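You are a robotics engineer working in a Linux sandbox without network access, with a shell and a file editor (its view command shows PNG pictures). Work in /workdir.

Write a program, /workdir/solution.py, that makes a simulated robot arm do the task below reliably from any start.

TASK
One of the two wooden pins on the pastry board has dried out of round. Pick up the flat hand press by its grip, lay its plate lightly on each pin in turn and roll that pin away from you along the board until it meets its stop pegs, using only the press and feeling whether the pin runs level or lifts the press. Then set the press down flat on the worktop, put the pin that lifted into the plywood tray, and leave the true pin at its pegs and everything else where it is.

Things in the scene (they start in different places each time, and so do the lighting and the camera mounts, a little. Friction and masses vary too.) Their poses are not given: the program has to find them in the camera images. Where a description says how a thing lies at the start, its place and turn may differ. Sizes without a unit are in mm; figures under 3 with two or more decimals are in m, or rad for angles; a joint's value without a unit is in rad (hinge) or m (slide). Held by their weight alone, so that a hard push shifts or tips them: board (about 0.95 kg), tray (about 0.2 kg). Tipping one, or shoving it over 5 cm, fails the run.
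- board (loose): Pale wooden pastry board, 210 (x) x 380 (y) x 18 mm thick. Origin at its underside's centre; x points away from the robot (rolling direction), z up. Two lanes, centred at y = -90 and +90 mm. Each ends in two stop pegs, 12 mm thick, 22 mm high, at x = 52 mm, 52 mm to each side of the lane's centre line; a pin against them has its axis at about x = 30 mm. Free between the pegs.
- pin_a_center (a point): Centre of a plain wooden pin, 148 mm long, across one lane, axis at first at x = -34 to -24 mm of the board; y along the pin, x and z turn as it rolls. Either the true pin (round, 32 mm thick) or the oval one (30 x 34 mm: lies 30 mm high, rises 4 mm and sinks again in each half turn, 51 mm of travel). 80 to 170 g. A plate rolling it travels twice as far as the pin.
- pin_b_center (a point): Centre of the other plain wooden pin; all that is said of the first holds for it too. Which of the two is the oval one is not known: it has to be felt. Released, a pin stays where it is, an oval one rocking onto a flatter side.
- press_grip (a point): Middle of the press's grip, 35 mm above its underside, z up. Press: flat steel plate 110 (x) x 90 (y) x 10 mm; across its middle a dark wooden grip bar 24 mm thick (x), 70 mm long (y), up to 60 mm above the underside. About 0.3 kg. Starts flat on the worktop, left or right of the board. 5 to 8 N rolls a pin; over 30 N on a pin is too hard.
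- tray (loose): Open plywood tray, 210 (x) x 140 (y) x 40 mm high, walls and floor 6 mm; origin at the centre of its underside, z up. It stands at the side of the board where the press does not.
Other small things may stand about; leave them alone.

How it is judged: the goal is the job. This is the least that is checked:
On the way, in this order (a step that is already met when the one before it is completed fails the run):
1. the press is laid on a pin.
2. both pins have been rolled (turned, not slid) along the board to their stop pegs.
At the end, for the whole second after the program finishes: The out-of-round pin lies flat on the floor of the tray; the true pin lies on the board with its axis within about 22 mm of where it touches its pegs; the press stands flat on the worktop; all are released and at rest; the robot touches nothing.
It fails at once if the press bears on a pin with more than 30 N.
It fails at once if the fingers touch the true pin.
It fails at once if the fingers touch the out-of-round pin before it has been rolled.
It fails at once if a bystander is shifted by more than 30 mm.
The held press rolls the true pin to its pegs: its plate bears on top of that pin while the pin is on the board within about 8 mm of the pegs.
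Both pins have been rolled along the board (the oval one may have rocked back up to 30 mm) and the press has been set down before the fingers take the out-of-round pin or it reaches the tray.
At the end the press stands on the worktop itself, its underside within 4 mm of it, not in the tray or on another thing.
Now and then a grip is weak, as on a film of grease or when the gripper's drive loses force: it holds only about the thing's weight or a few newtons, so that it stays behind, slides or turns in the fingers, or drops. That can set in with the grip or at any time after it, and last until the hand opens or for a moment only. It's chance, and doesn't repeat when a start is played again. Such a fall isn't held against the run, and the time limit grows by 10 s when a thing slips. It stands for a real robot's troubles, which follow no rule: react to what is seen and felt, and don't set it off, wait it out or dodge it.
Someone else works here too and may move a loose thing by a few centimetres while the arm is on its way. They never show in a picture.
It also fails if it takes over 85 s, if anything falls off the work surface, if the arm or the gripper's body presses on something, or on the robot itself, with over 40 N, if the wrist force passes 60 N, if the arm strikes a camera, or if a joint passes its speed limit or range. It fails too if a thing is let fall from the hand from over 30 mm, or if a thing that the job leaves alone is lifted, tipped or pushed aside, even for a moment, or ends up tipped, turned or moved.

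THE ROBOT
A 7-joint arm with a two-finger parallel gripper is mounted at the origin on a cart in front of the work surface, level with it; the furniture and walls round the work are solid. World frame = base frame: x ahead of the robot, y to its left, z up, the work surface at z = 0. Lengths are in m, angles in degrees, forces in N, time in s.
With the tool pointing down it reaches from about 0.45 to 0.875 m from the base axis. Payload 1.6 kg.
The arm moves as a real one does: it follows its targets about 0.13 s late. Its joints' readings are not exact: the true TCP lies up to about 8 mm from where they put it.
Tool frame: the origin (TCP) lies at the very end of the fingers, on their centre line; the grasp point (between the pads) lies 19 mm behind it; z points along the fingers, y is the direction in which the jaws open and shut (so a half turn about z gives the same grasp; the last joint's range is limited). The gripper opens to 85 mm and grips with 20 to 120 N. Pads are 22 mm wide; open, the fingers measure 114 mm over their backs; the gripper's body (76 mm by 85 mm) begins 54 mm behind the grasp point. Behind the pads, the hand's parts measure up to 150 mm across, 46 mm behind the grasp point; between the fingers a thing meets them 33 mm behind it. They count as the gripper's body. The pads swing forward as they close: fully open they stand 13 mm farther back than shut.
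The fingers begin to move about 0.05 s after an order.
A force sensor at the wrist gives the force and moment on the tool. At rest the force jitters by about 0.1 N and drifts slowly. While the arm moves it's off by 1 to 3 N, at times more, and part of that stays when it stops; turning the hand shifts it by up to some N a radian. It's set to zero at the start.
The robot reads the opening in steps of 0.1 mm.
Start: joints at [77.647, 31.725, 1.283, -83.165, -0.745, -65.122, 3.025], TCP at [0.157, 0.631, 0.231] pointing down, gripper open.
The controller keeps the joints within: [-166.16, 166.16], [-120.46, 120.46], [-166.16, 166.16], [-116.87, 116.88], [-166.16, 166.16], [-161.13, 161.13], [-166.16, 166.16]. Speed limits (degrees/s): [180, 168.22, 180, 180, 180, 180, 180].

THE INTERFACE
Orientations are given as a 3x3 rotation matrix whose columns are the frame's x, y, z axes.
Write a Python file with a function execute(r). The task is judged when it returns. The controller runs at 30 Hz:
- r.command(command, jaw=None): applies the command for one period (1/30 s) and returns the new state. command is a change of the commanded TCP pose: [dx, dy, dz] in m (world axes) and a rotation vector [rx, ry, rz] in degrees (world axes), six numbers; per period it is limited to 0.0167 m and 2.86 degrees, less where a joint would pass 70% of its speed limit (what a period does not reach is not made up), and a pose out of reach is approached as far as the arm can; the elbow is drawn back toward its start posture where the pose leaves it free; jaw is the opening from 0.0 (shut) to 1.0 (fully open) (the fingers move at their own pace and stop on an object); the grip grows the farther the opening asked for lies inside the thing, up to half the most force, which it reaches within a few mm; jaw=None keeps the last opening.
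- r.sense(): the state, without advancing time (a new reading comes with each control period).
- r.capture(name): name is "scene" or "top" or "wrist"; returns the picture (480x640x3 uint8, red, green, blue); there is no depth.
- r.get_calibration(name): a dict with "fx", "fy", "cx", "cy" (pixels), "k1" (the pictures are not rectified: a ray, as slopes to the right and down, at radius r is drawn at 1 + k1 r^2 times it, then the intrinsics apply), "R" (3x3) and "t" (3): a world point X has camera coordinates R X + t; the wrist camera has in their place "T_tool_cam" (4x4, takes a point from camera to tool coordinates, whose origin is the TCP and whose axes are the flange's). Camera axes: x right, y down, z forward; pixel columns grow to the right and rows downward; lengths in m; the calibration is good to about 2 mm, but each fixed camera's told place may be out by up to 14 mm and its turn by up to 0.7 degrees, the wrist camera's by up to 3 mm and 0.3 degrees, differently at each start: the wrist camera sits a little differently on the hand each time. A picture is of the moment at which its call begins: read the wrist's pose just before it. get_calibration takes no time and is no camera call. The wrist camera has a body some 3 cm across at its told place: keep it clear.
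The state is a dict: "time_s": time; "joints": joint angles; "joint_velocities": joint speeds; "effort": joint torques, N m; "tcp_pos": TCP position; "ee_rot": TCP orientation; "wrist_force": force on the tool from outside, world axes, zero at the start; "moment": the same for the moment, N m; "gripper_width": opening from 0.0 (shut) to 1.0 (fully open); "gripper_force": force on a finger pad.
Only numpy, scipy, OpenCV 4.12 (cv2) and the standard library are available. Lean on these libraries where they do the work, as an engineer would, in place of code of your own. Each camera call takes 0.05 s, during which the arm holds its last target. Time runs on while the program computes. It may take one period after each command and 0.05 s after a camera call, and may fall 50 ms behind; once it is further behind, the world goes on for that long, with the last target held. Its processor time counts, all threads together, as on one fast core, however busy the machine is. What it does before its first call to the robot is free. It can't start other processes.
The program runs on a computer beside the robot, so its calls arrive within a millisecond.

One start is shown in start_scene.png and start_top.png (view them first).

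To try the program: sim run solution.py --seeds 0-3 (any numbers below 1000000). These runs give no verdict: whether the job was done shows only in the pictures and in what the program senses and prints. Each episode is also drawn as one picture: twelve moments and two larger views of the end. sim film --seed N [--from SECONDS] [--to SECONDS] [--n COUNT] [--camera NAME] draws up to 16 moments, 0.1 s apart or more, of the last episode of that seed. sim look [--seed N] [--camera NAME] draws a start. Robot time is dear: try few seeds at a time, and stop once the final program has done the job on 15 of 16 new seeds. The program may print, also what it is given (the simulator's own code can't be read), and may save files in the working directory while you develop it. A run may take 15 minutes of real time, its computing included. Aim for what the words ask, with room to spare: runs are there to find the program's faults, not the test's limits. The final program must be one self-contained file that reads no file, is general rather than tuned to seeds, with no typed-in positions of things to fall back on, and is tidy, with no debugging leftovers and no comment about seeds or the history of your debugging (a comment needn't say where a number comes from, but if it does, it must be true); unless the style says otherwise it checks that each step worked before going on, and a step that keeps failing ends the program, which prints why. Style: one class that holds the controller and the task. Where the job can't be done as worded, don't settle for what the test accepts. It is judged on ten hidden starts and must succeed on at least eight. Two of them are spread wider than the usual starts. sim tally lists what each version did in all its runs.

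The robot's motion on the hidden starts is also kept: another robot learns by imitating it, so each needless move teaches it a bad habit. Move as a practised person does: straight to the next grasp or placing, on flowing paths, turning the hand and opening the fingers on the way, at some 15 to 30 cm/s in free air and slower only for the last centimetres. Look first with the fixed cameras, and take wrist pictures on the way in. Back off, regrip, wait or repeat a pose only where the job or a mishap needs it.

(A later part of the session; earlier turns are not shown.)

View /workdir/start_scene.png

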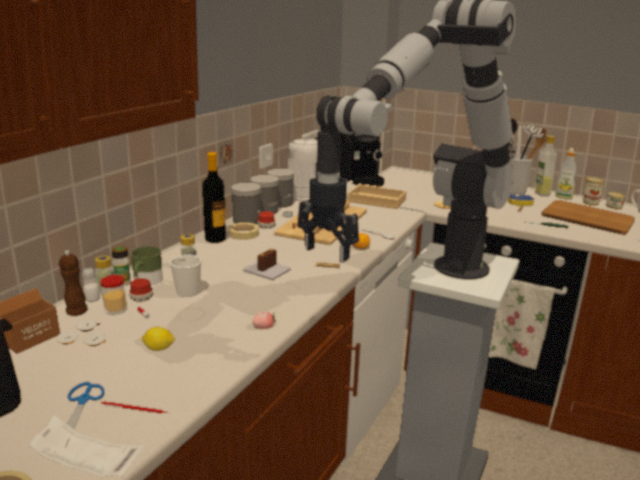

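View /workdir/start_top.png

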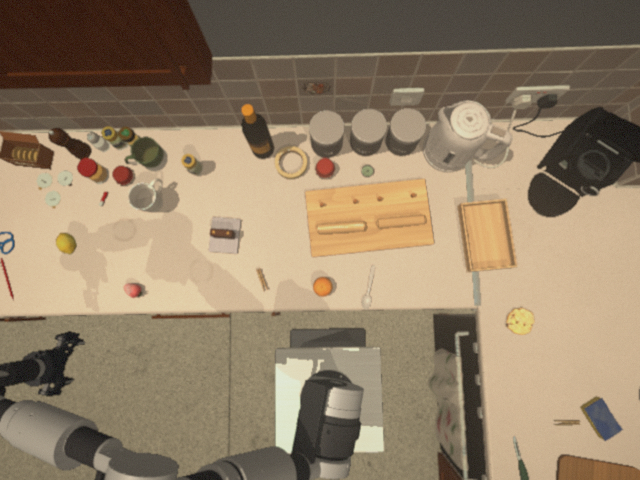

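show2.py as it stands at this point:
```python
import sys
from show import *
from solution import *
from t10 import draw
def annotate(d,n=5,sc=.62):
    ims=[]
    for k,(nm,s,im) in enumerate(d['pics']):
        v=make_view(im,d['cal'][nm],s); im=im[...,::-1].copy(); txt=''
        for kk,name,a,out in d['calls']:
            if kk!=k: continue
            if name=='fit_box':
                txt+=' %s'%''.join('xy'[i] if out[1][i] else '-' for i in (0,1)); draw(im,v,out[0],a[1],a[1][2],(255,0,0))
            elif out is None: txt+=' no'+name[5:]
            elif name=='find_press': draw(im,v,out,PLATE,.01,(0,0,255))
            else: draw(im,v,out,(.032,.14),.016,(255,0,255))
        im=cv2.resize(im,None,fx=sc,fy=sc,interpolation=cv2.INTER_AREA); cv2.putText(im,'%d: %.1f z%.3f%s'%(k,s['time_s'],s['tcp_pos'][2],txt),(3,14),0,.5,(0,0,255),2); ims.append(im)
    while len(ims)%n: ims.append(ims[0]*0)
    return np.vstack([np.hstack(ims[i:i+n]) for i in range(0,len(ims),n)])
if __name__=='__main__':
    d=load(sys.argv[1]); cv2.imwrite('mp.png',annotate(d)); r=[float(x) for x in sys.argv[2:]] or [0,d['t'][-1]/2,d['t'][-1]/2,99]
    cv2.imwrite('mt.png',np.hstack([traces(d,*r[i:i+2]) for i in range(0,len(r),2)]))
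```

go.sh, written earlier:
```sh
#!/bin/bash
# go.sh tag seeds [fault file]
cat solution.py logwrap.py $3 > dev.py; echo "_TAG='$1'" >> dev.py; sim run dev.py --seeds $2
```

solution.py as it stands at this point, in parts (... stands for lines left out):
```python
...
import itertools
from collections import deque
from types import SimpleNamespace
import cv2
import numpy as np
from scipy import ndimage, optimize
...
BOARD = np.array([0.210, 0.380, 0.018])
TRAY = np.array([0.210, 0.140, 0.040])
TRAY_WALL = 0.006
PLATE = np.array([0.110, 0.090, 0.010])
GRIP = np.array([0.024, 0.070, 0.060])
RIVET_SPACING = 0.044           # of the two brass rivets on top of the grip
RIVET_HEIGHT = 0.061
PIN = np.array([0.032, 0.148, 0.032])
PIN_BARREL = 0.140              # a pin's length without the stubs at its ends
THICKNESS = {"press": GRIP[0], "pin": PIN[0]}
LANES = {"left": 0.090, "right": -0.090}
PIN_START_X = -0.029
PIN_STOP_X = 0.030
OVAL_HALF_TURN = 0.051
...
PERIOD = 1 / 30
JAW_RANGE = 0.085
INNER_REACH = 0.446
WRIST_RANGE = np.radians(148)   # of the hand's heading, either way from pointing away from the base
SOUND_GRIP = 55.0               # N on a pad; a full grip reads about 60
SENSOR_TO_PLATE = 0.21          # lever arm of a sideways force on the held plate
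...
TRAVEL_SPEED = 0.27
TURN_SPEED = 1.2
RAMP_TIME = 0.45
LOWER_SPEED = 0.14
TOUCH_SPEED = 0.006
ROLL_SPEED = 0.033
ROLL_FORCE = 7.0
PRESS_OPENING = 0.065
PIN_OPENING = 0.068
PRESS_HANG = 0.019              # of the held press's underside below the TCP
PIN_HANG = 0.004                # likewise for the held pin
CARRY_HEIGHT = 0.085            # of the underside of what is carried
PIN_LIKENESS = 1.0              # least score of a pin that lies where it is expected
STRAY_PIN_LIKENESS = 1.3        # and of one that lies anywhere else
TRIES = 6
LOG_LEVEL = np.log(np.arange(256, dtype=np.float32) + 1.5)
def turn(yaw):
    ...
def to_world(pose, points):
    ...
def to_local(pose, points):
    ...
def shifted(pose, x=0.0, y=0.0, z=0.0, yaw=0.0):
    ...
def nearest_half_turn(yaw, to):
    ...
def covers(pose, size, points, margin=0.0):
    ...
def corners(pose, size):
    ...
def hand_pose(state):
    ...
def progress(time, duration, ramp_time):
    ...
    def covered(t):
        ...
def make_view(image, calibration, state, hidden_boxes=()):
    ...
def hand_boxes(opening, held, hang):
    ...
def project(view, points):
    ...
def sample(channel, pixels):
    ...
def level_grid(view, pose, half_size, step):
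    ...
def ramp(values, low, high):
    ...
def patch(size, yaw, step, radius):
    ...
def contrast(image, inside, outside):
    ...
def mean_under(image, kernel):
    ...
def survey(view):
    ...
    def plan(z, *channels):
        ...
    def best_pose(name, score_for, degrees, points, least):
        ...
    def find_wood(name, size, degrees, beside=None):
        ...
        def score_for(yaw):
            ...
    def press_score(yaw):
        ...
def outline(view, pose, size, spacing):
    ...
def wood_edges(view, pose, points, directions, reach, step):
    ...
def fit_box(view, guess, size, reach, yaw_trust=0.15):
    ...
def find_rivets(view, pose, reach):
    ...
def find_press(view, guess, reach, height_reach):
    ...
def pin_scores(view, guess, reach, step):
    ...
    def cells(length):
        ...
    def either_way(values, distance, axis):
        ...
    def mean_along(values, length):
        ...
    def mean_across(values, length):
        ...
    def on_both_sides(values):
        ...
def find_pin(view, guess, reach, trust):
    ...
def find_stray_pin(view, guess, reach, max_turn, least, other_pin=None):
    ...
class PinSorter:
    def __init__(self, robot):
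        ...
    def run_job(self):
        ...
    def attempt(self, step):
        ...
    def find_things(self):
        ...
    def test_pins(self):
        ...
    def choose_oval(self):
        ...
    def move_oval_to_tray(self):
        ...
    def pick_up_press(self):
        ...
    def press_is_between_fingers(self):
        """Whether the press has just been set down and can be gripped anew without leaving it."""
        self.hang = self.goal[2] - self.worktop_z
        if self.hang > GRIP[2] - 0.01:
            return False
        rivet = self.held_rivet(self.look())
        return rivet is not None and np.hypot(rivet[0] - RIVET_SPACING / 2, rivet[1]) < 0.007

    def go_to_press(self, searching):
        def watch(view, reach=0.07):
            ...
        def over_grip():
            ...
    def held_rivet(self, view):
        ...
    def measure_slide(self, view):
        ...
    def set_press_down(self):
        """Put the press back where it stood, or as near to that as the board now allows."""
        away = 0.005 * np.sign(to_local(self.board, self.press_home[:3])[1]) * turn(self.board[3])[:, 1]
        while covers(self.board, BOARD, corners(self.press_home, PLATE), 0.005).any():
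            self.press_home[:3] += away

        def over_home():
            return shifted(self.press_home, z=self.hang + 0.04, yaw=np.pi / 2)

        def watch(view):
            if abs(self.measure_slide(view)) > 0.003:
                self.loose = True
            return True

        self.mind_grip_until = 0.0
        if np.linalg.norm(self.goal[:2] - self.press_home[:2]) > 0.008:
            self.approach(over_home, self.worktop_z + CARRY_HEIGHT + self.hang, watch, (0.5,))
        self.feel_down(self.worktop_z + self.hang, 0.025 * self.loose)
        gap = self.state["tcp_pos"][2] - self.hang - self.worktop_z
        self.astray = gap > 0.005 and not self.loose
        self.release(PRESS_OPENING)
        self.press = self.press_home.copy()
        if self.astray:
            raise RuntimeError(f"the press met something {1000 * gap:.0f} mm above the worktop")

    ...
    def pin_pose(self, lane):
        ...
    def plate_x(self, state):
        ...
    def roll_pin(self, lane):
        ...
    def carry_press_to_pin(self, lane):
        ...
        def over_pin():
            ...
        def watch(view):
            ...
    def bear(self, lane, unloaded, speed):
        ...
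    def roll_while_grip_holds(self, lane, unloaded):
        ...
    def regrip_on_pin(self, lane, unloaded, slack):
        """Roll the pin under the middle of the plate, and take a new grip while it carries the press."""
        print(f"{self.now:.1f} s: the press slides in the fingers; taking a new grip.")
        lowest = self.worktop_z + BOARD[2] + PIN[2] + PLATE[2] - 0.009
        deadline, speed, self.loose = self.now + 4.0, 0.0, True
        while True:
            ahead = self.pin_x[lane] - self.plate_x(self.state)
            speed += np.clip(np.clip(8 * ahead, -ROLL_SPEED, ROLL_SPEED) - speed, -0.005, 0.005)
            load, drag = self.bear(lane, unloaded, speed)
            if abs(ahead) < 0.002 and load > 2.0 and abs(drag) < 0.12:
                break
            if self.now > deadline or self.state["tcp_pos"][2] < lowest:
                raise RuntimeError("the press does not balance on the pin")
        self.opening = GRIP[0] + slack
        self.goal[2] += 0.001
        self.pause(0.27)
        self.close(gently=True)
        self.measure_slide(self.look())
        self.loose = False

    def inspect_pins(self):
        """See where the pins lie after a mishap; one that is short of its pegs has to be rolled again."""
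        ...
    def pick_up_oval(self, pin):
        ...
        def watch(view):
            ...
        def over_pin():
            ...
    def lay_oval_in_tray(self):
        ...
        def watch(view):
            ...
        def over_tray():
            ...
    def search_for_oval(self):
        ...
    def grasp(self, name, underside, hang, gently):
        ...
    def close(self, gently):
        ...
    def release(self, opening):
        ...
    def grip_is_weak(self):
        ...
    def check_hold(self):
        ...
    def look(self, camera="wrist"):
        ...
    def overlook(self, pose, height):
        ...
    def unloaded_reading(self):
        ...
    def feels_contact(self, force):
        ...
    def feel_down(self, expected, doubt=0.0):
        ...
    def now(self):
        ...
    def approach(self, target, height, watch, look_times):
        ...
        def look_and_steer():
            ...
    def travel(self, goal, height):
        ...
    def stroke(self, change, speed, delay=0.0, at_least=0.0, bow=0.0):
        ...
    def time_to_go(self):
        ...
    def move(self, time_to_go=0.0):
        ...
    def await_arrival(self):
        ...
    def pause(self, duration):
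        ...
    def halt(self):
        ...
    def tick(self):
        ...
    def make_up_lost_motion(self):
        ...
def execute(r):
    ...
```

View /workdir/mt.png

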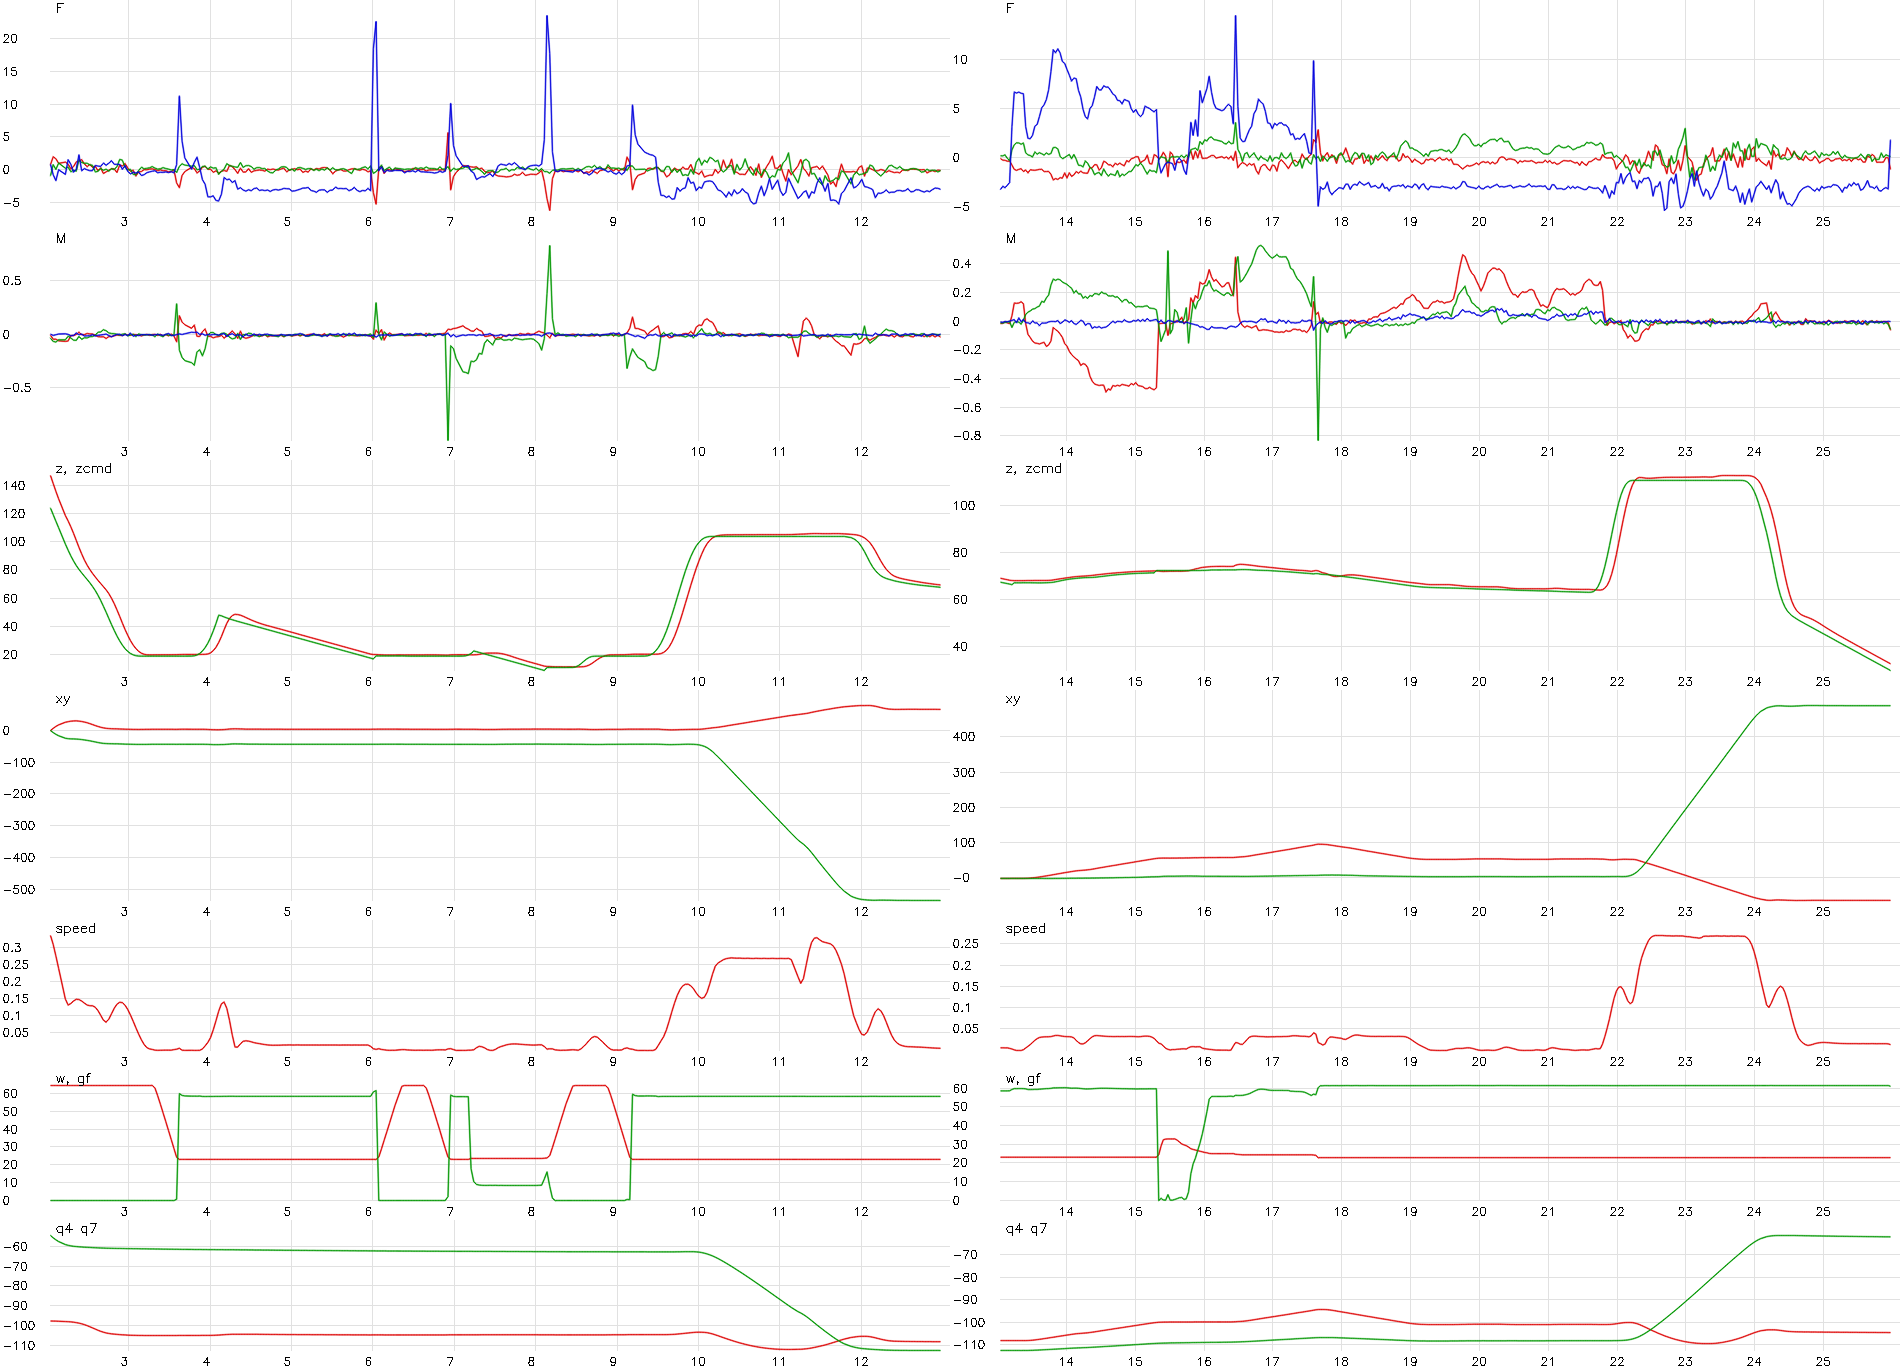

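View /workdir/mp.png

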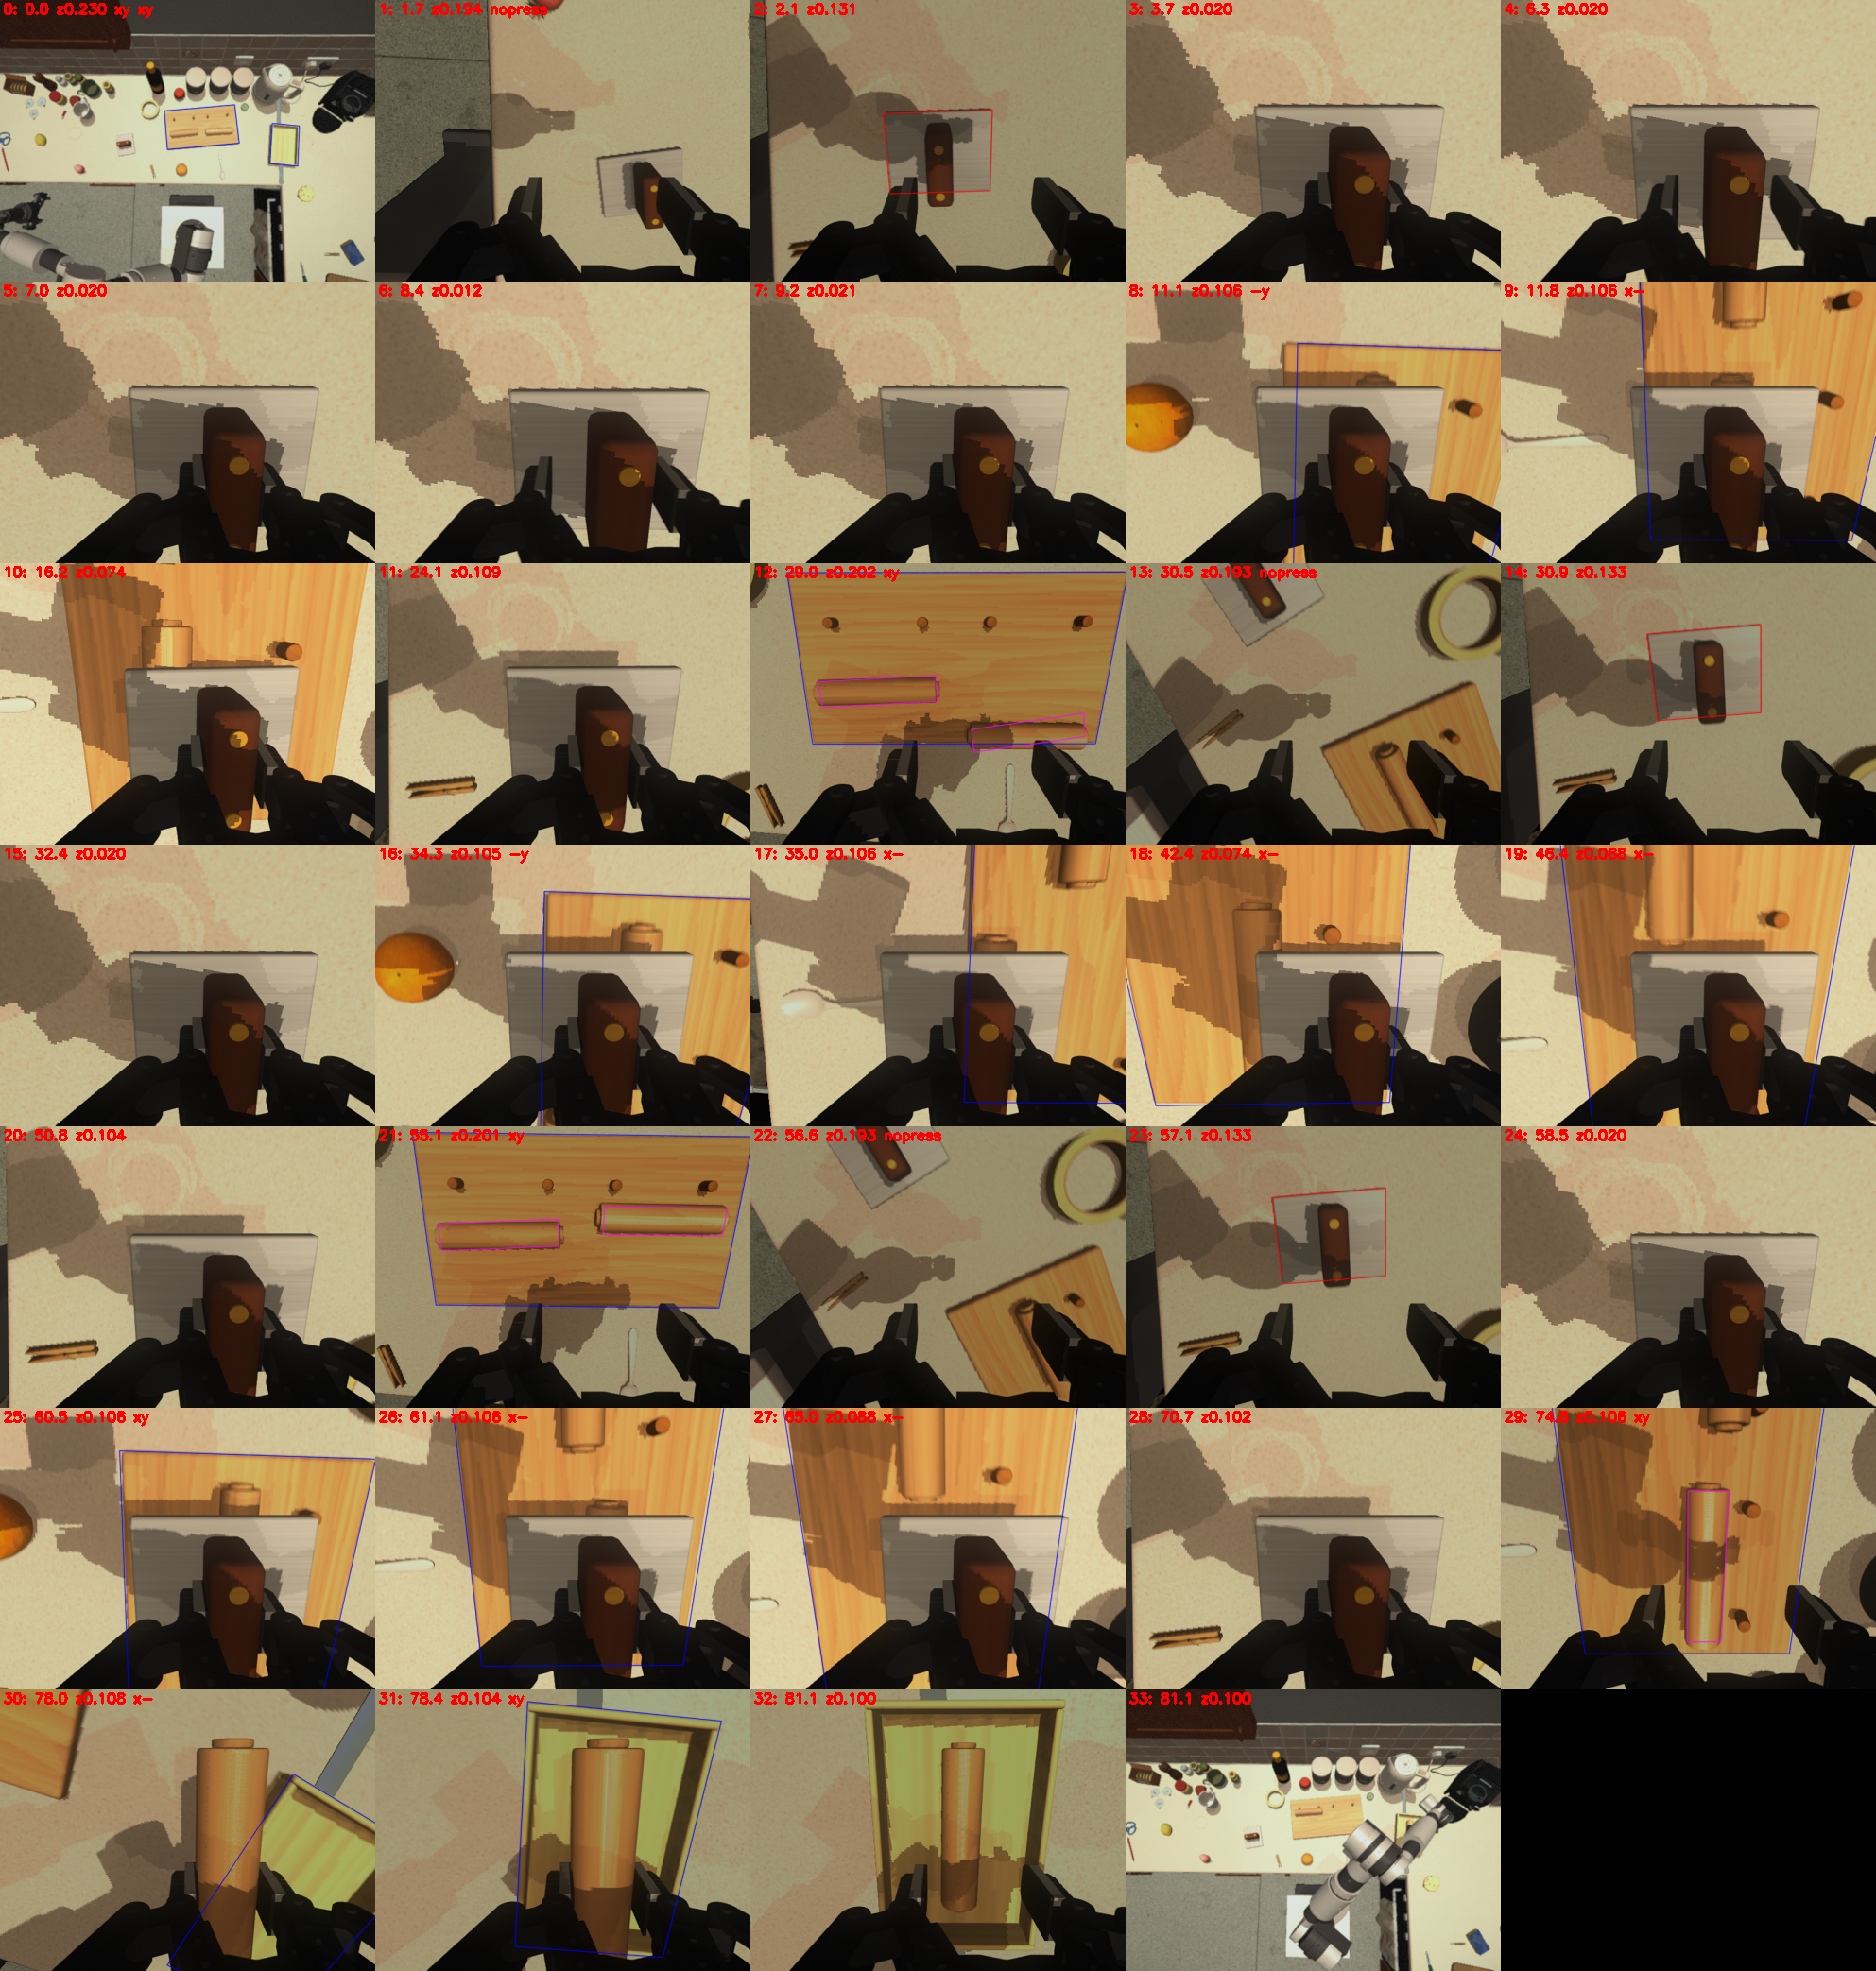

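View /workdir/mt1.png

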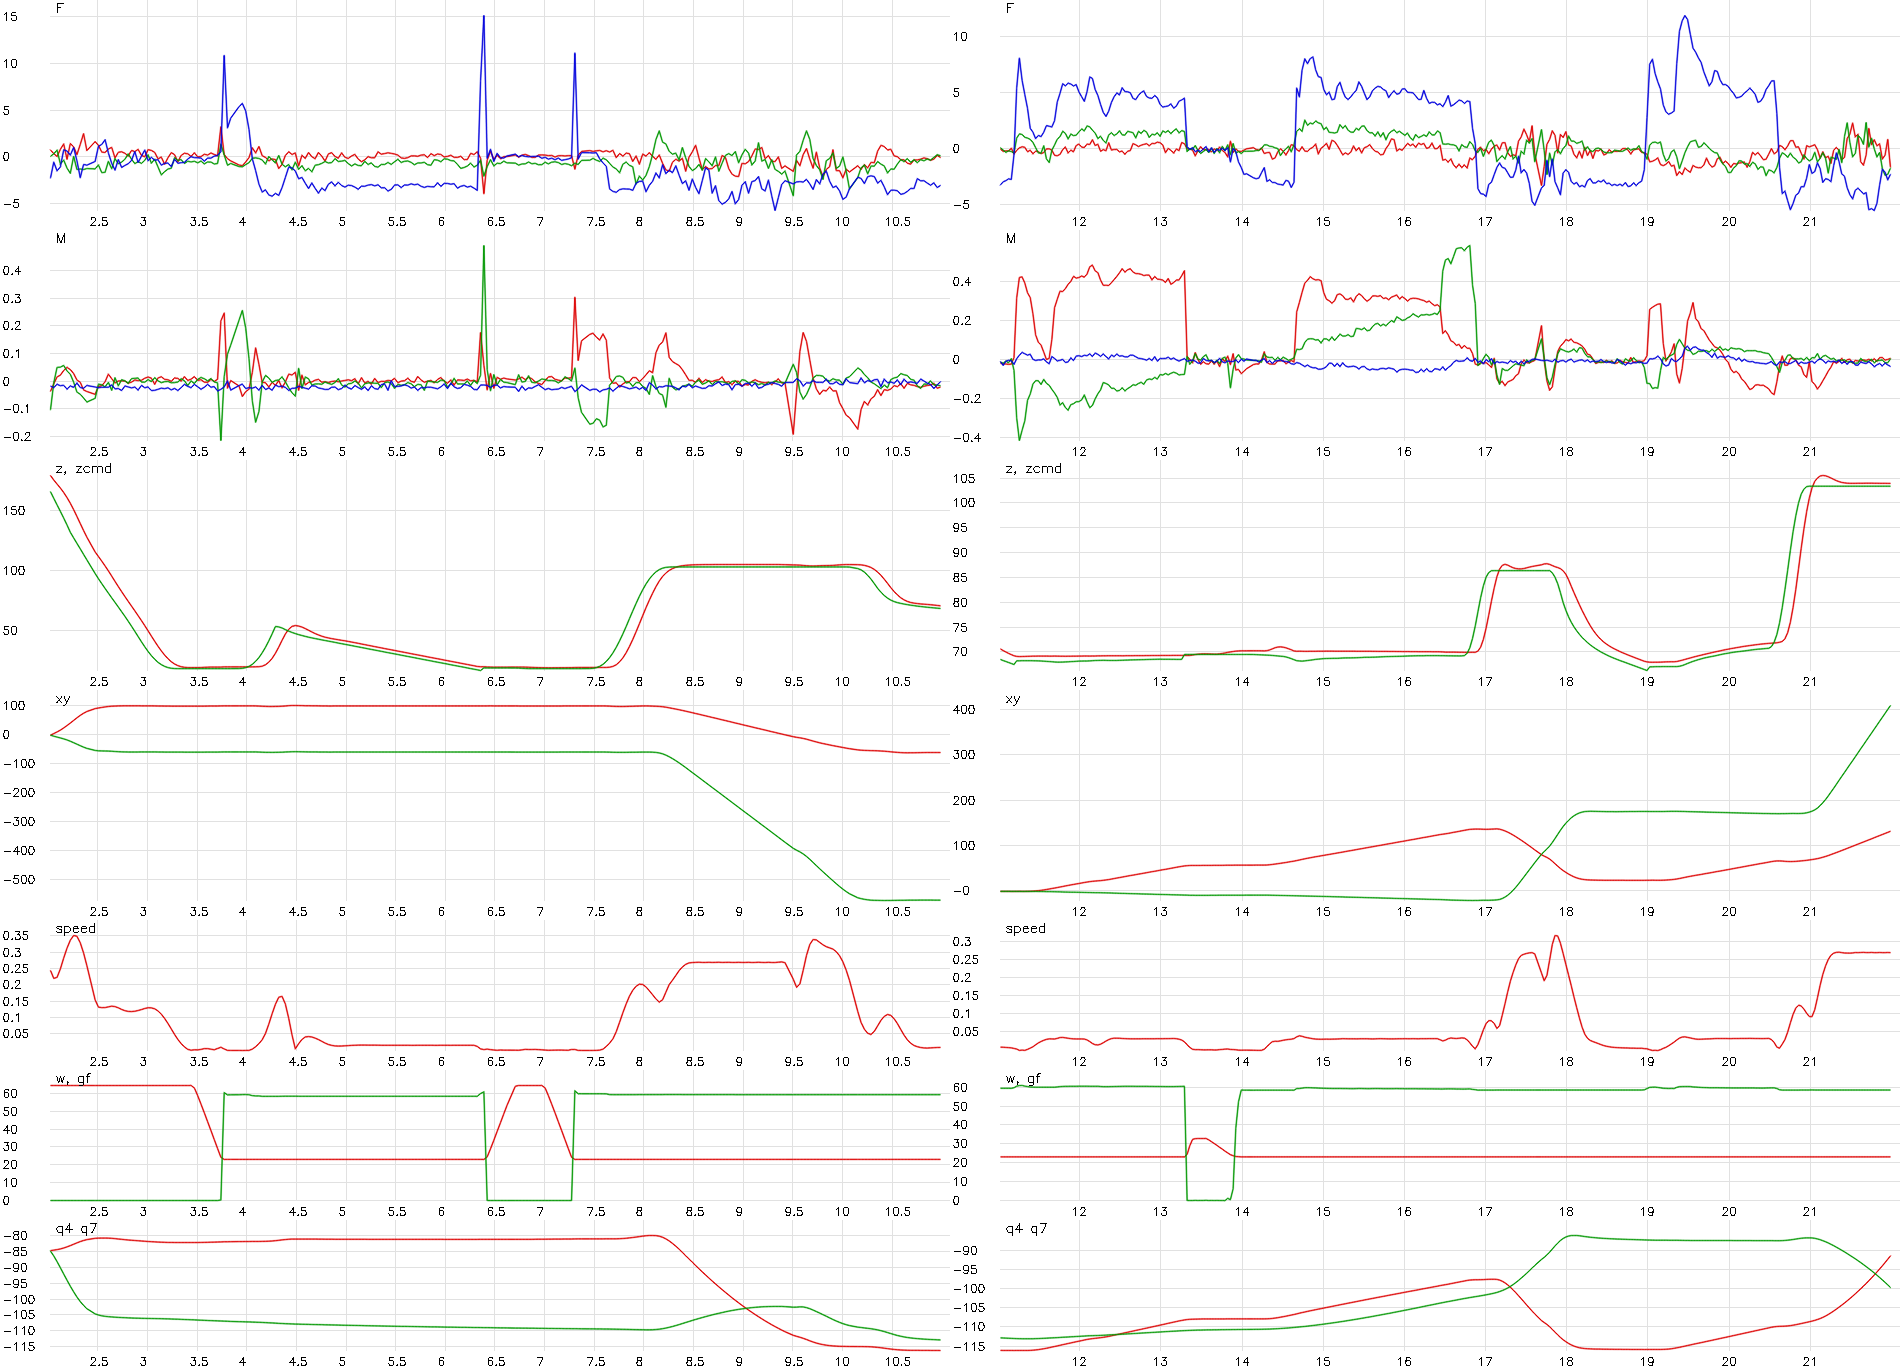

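```bash
cd /workdir && python3 - <<'EOF'
s=open('solution.py').read()
def rep(a,b):
    global s
    assert s.count(a)==1,a
    s=s.replace(a,b)
rep('''        self.hang = self.goal[2] - self.worktop_z
        if self.hang > GRIP[2] - 0.01:
''','''        if self.goal[2] > self.worktop_z + GRIP[2] - 0.01:
''')
rep('''        self.astray = gap > 0.005 and not self.loose
''','''        self.hang += gap
        self.astray = gap > 0.005 and not self.loose
''')
rep('''        deadline, speed, self.loose = self.now + 4.0, 0.0, True
''','''        deadline, last_borne, speed, self.loose = self.now + 4.0, self.now, 0.0, True
''')
rep('''            if abs(ahead) < 0.002 and load > 2.0 and abs(drag) < 0.12:
                break
            if self.now > deadline or self.state["tcp_pos"][2] < lowest:
''','''            if load > 2.0:
                last_borne = self.now
                if abs(ahead) < 0.002 and abs(drag) < 0.12:
                    break
            if self.now > min(deadline, last_borne + 0.4) or self.state["tcp_pos"][2] < lowest:
''')
rep('''        self.measure_slide(self.look())
        self.loose = False
''','''        self.measure_slide(self.look())
        if self.state["gripper_width"] * JAW_RANGE > GRIP[0] or self.hang > PRESS_HANG + 0.004:
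            raise RuntimeError("the press has tipped on the pin")
        self.loose = False
''')
open('solution.py','w').write(s)
EOF
sed -i 's/    if not first and _s.*/    pass/; s/    elif not _s\[.lift.\].*/    pass/' fD.py; ./go.sh k 9 fD.py
```

```text
seed 9: ran (52.15 s, 0.3 s of it while the program computed)
  peaks (forces smoothed over 0.04 s; joint_speed as a share of its limit): {'wrist_N': 13.86, 'joint_speed': 0.27}; upsets: ['press was moved 22 mm at 1.9 s']
  printed:
    INJECT weak reading 8.5
    8.5 s: the press slides in the fingers; taking a new grip.
    12.1 s: the press slides in the fingers; taking a new grip.
    12.5 s: the press does not balance on the pin; trying again.
    The right pin lifted the press by 4.2 mm over 155 mm.
    The left pin lifted the press by 0.3 mm over 119 mm.
    The right pin is out of round.
    Done.
    LOG data/k_925305.pkl end 50.8
seed 9 drawn, picture: /workdir/pics/film_30_9.png
1 run
```

```bash
cd /workdir && python3 show2.py data/k_925305.pkl 7 14 24 40; python3 -c "
import cv2
a=cv2.imread('mp.png'); cv2.imwrite('mp.png',a[298:298*3])"
```

View /workdir/mt.png

View /workdir/mp.png

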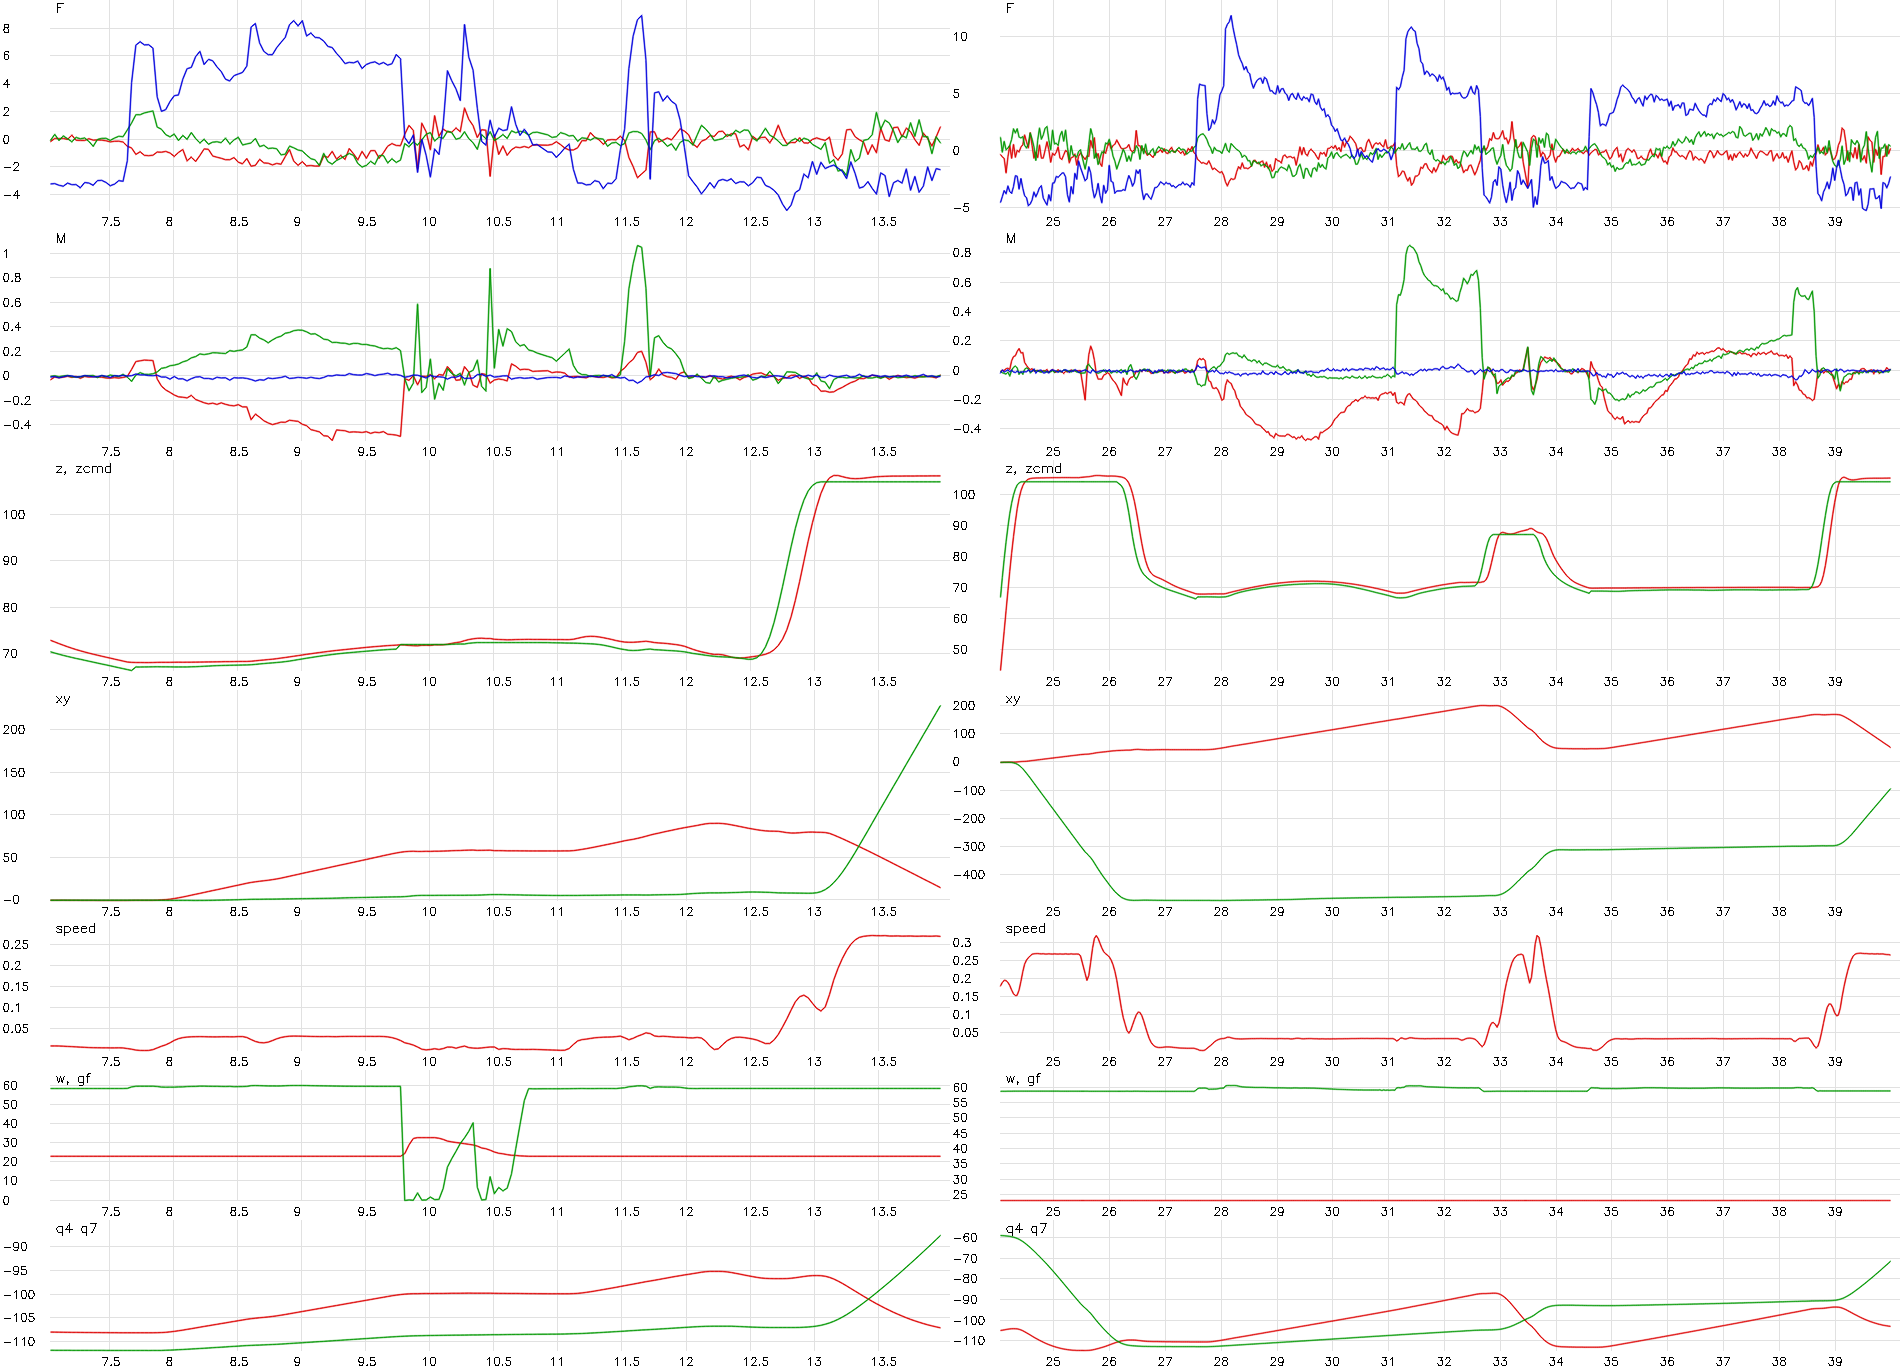

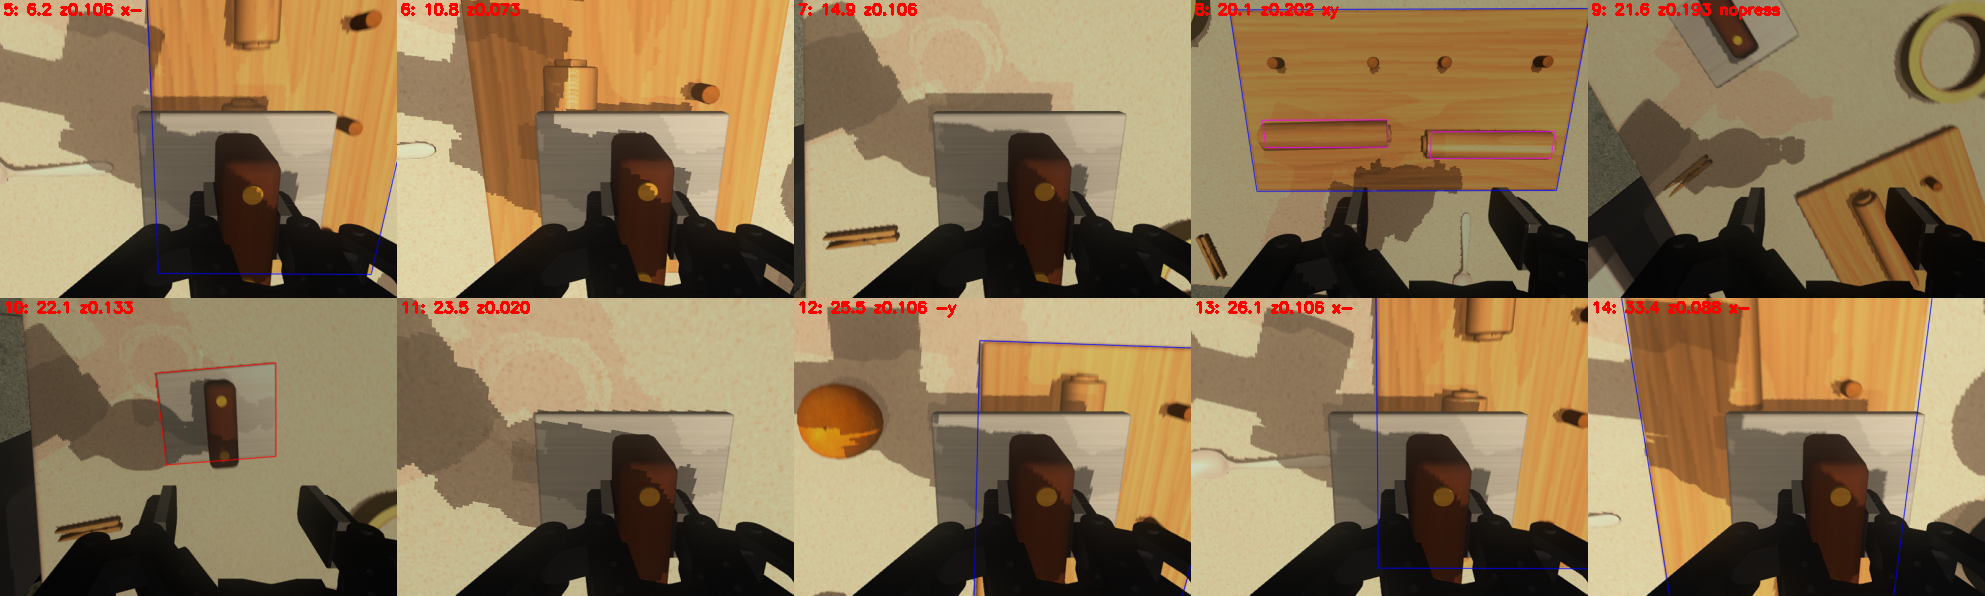

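```bash
cd /workdir && python3 - <<'EOF'
import ast,re
src=open('solution.py').read(); t=ast.parse(src)
names=[n.name for n in ast.walk(t) if isinstance(n,ast.FunctionDef)]+[x.id for n in t.body if isinstance(n,ast.Assign) for x in n.targets if isinstance(x,ast.Name)]
print('unused',[n for n in names if len(re.findall(r'\b%s\b'%n,src))<2])
print('attrs',[a for a in set(re.findall(r'self\.(\w+)',src)) if len(re.findall(r'\b%s\b'%a,src))<3])
EOF
awk 'length>120{print FNR": "length}' solution.py; wc -l solution.py; sed -n 1,58p solution.py; sed -n 392,580p solution.py
```

```text
unused ['execute', '__init__']
attrs ['test_pins', 'roll_while_grip_holds', 'make_up_lost_motion', 'choose_oval', 'find_things', 'lay_oval_in_tray', 'pick_up_oval', 'pick_up_press', 'regrip_on_pin', 'press_is_between_fingers', 'carry_press_to_pin', 'search_for_oval', 'set_press_down', 'roll_pin', 'inspect_pins', 'check_hold', 'move_oval_to_tray', 'go_to_press', 'await_arrival']
1003 solution.py
"""Roll two pins with a hand press, feel which one is out of round, and put that one in the tray.

Lengths are in m and angles in rad.  A pose is [x, y, z, yaw]: for a thing, the middle of its
underside; for the hand, which always points down, the TCP and the heading of the tool's x axis.
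A step that goes wrong raises RuntimeError and is tried again from wherever things then are.
"""
import itertools
from collections import deque
from types import SimpleNamespace

import cv2
import numpy as np
from scipy import ndimage, optimize

# The things.
BOARD = np.array([0.210, 0.380, 0.018])
TRAY = np.array([0.210, 0.140, 0.040])
TRAY_WALL = 0.006
PLATE = np.array([0.110, 0.090, 0.010])
GRIP = np.array([0.024, 0.070, 0.060])
RIVET_SPACING = 0.044           # of the two brass rivets on top of the grip
RIVET_HEIGHT = 0.061
PIN = np.array([0.032, 0.148, 0.032])
PIN_BARREL = 0.140              # a pin's length without the stubs at its ends
THICKNESS = {"press": GRIP[0], "pin": PIN[0]}
LANES = {"left": 0.090, "right": -0.090}
PIN_START_X = -0.029
PIN_STOP_X = 0.030
OVAL_HALF_TURN = 0.051

# The robot.
PERIOD = 1 / 30
JAW_RANGE = 0.085
INNER_REACH = 0.446
WRIST_RANGE = np.radians(148)   # of the hand's heading, either way from pointing away from the base
SOUND_GRIP = 55.0               # N on a pad; a full grip reads about 60
SENSOR_TO_PLATE = 0.21          # lever arm of a sideways force on the held plate

# How the job is done.
TRAVEL_SPEED = 0.27
TURN_SPEED = 1.2
RAMP_TIME = 0.45
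LOWER_SPEED = 0.14
TOUCH_SPEED = 0.006
ROLL_SPEED = 0.033
ROLL_FORCE = 7.0
PRESS_OPENING = 0.065
PIN_OPENING = 0.068
PRESS_HANG = 0.019              # of the held press's underside below the TCP
PIN_HANG = 0.004                # likewise for the held pin
CARRY_HEIGHT = 0.085            # of the underside of what is carried
PIN_LIKENESS = 1.0              # least score of a pin that lies where it is expected
STRAY_PIN_LIKENESS = 1.3        # and of one that lies anywhere else
TRIES = 6

LOG_LEVEL = np.log(np.arange(256, dtype=np.float32) + 1.5)


            scores[covers(pose, PIN, points)] = 0
    return best_pose


# ---------------------------------------------------------------- the controller and the task

class PinSorter:
    def __init__(self, robot):
        self.robot = robot
        self.state = robot.sense()
        self.recent = deque([self.state], maxlen=14)
        self.goal = hand_pose(self.state)       # where the hand will be when all strokes have ended
        self.strokes = []
        self.sent = deque([self.goal.copy() for _ in range(5)], maxlen=5)
        self.opening = JAW_RANGE

        self.held = None                        # "press", "pin" or None
        self.hang = 0.0                         # of the held thing's underside below the TCP
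        self.rivet_in_hand = None
        self.mind_grip_until = 0.0              # up to this time a weak grip stops the carrying
        self.loose = False                      # the held thing has slid, or may sit aslant
        self.astray = False                     # the thing to be picked up has to be searched for

        self.board = self.tray = self.press = self.press_home = self.tray_from_board = None
        self.worktop_z = 0.0                    # as the arm's joints put it
        self.pin_x = dict.fromkeys(LANES, PIN_START_X)
        self.unrolled = set(LANES)
        self.pins_disturbed = False
        self.lifting = dict.fromkeys(LANES, 0.0)    # above zero for a pin that lifts the press
        self.oval = self.true_lane = None

    # ------------------------------------------------------------ the job

    def run_job(self):
        try:
            self.attempt(self.find_things)
            self.attempt(self.test_pins)
            self.choose_oval()
            self.attempt(self.move_oval_to_tray)
            print("Done.")
        except RuntimeError as failure:
            print(f"Giving up: {failure}.")

    def attempt(self, step):
        for tries_left in reversed(range(TRIES)):
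            try:
                return step()
            except RuntimeError as mishap:
                self.halt()
                if not tries_left:
                    raise RuntimeError(f"{step.__name__} keeps failing: {mishap}") from mishap
                print(f"{self.now:.1f} s: {mishap}; trying again.")

    def find_things(self):
        self.board, self.tray, self.press = survey(self.look("top"))
        self.tray_from_board = self.tray - self.board

    def test_pins(self):
        """Roll both pins with the press, the farther one first, and put the press back.

        After a mishap the press is put back early, the pins are looked at, and it is taken anew.
        """
        while self.unrolled or self.held or self.astray or self.pins_disturbed:
            if self.held and self.unrolled and not (self.loose or self.pins_disturbed):
                press_side = to_local(self.board, self.press_home[:3])[1]
                self.roll_pin(min(self.unrolled, key=lambda lane: LANES[lane] * press_side))
            elif self.held:
                self.set_press_down()
            elif self.pins_disturbed and not self.astray:
                self.inspect_pins()
            else:
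                self.pick_up_press()

    def choose_oval(self):
        self.true_lane, lane = sorted(LANES, key=self.lifting.get)
        if self.lifting[lane] - self.lifting[self.true_lane] < 0.0007:
            raise RuntimeError("the two pins felt alike")
        self.pin_x[lane] = PIN_START_X + OVAL_HALF_TURN
        self.oval = self.pin_pose(lane)
        print(f"The {lane} pin is out of round.")

    def move_oval_to_tray(self):
        if self.held and self.loose:
            self.feel_down(self.oval[2] + self.hang, 0.012)
            self.release(PIN_OPENING)
        if not self.held:
            pin = self.search_for_oval() if self.astray else self.oval
            if covers(self.tray, TRAY, corners(pin, PIN * [0.5, 1, 1]), -0.002).all():
                return
            self.pick_up_oval(pin)
        self.lay_oval_in_tray()

    # ------------------------------------------------------------ handling the press

    def pick_up_press(self):
        searching = self.astray
        self.opening = PRESS_OPENING
        if searching or not self.press_is_between_fingers():
            self.go_to_press(searching)
        if self.press_home is None:
            self.press_home = self.press.copy()
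            self.worktop_z = self.board[2] = self.press[2]
        aslant = searching and abs(self.press[2] - self.worktop_z) > 0.007
        self.astray = True
        self.grasp("press", self.press[2], PRESS_HANG, gently=aslant)
        self.loose = aslant
        self.rivet_in_hand = self.held_rivet(self.look())

    def press_is_between_fingers(self):
        """Whether the press has just been set down and can be gripped anew without leaving it."""
        if self.goal[2] > self.worktop_z + GRIP[2] - 0.01:
            return False
        rivet = self.held_rivet(self.look())
        return rivet is not None and np.hypot(rivet[0] - RIVET_SPACING / 2, rivet[1]) < 0.007

    def go_to_press(self, searching):
        def watch(view, reach=0.07):
            found = find_press(view, self.press, reach, 0.05 if searching else 0.02)
            if found is not None:
                self.press = found
            return found is not None

        def over_grip():
            return shifted(self.press, z=GRIP[2] + (0.04 if searching else 0.015), yaw=np.pi / 2)

        if searching and not watch(self.overlook(over_grip(), 0.16), 0.14):
            raise RuntimeError("the press is not to be seen")
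        if not self.approach(over_grip, self.goal[2], watch, (0.95, 0.5)):
            self.astray = True
            raise RuntimeError("the press is not where it was")

    def held_rivet(self, view):
        """The held press's nearer rivet in the hand's frame, as it appears if the press has not slid."""
        spots = find_rivets(view, shifted(view.hand, RIVET_SPACING / 2, 0.0, RIVET_HEIGHT - self.hang), 0.022)
        return max(to_local(view.hand, spots[:2]), key=lambda spot: spot[0]) if spots else None

    def measure_slide(self, view):
        """How far the press has newly slid down in the fingers, from its rivet's shift; `hang` follows."""
        rivet = self.held_rivet(view)
        if rivet is None or self.rivet_in_hand is None:
            return 0.0
        eye = to_local(view.hand, view.eye)
        slide = (eye[2] - rivet[2]) * (rivet[0] - self.rivet_in_hand[0]) / (eye[0] - self.rivet_in_hand[0])
        if abs(slide) < 0.002:
            return 0.0
        self.hang = np.clip(self.hang + slide, PLATE[2], GRIP[2])
        return slide

    def set_press_down(self):
        """Put the press back where it stood, or as near to that as the board now allows."""
        away = 0.005 * np.sign(to_local(self.board, self.press_home[:3])[1]) * turn(self.board[3])[:, 1]
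        while covers(self.board, BOARD, corners(self.press_home, PLATE), 0.005).any():
            self.press_home[:3] += away

        def over_home():
            return shifted(self.press_home, z=self.hang + 0.04, yaw=np.pi / 2)

        def watch(view):
            if abs(self.measure_slide(view)) > 0.003:
                self.loose = True
            return True

        self.mind_grip_until = 0.0
        if np.linalg.norm(self.goal[:2] - self.press_home[:2]) > 0.008:
            self.approach(over_home, self.worktop_z + CARRY_HEIGHT + self.hang, watch, (0.5,))
        self.feel_down(self.worktop_z + self.hang, 0.025 * self.loose)
        gap = self.state["tcp_pos"][2] - self.hang - self.worktop_z
        self.hang += gap
        self.astray = gap > 0.005 and not self.loose
        self.release(PRESS_OPENING)
        self.press = self.press_home.copy()
        if self.astray:
            raise RuntimeError(f"the press met something {1000 * gap:.0f} mm above the worktop")

    # ------------------------------------------------------------ rolling

    def pin_pose(self, lane):
        return shifted(self.board, self.pin_x[lane], LANES[lane], BOARD[2])

    def plate_x(self, state):
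        return to_local(self.board, state["tcp_pos"])[0]

    def roll_pin(self, lane):
        """Lay the press on a pin and roll it to its pegs, with a new grip on the way if the press slides."""
        self.carry_press_to_pin(lane)
        self.pins_disturbed = True              # until the roll has ended well
        unloaded = self.feel_down(self.worktop_z + BOARD[2] + PIN[2] + self.hang)
        for slack in (0.009, 0.014, None):
            if self.roll_while_grip_holds(lane, unloaded):
```

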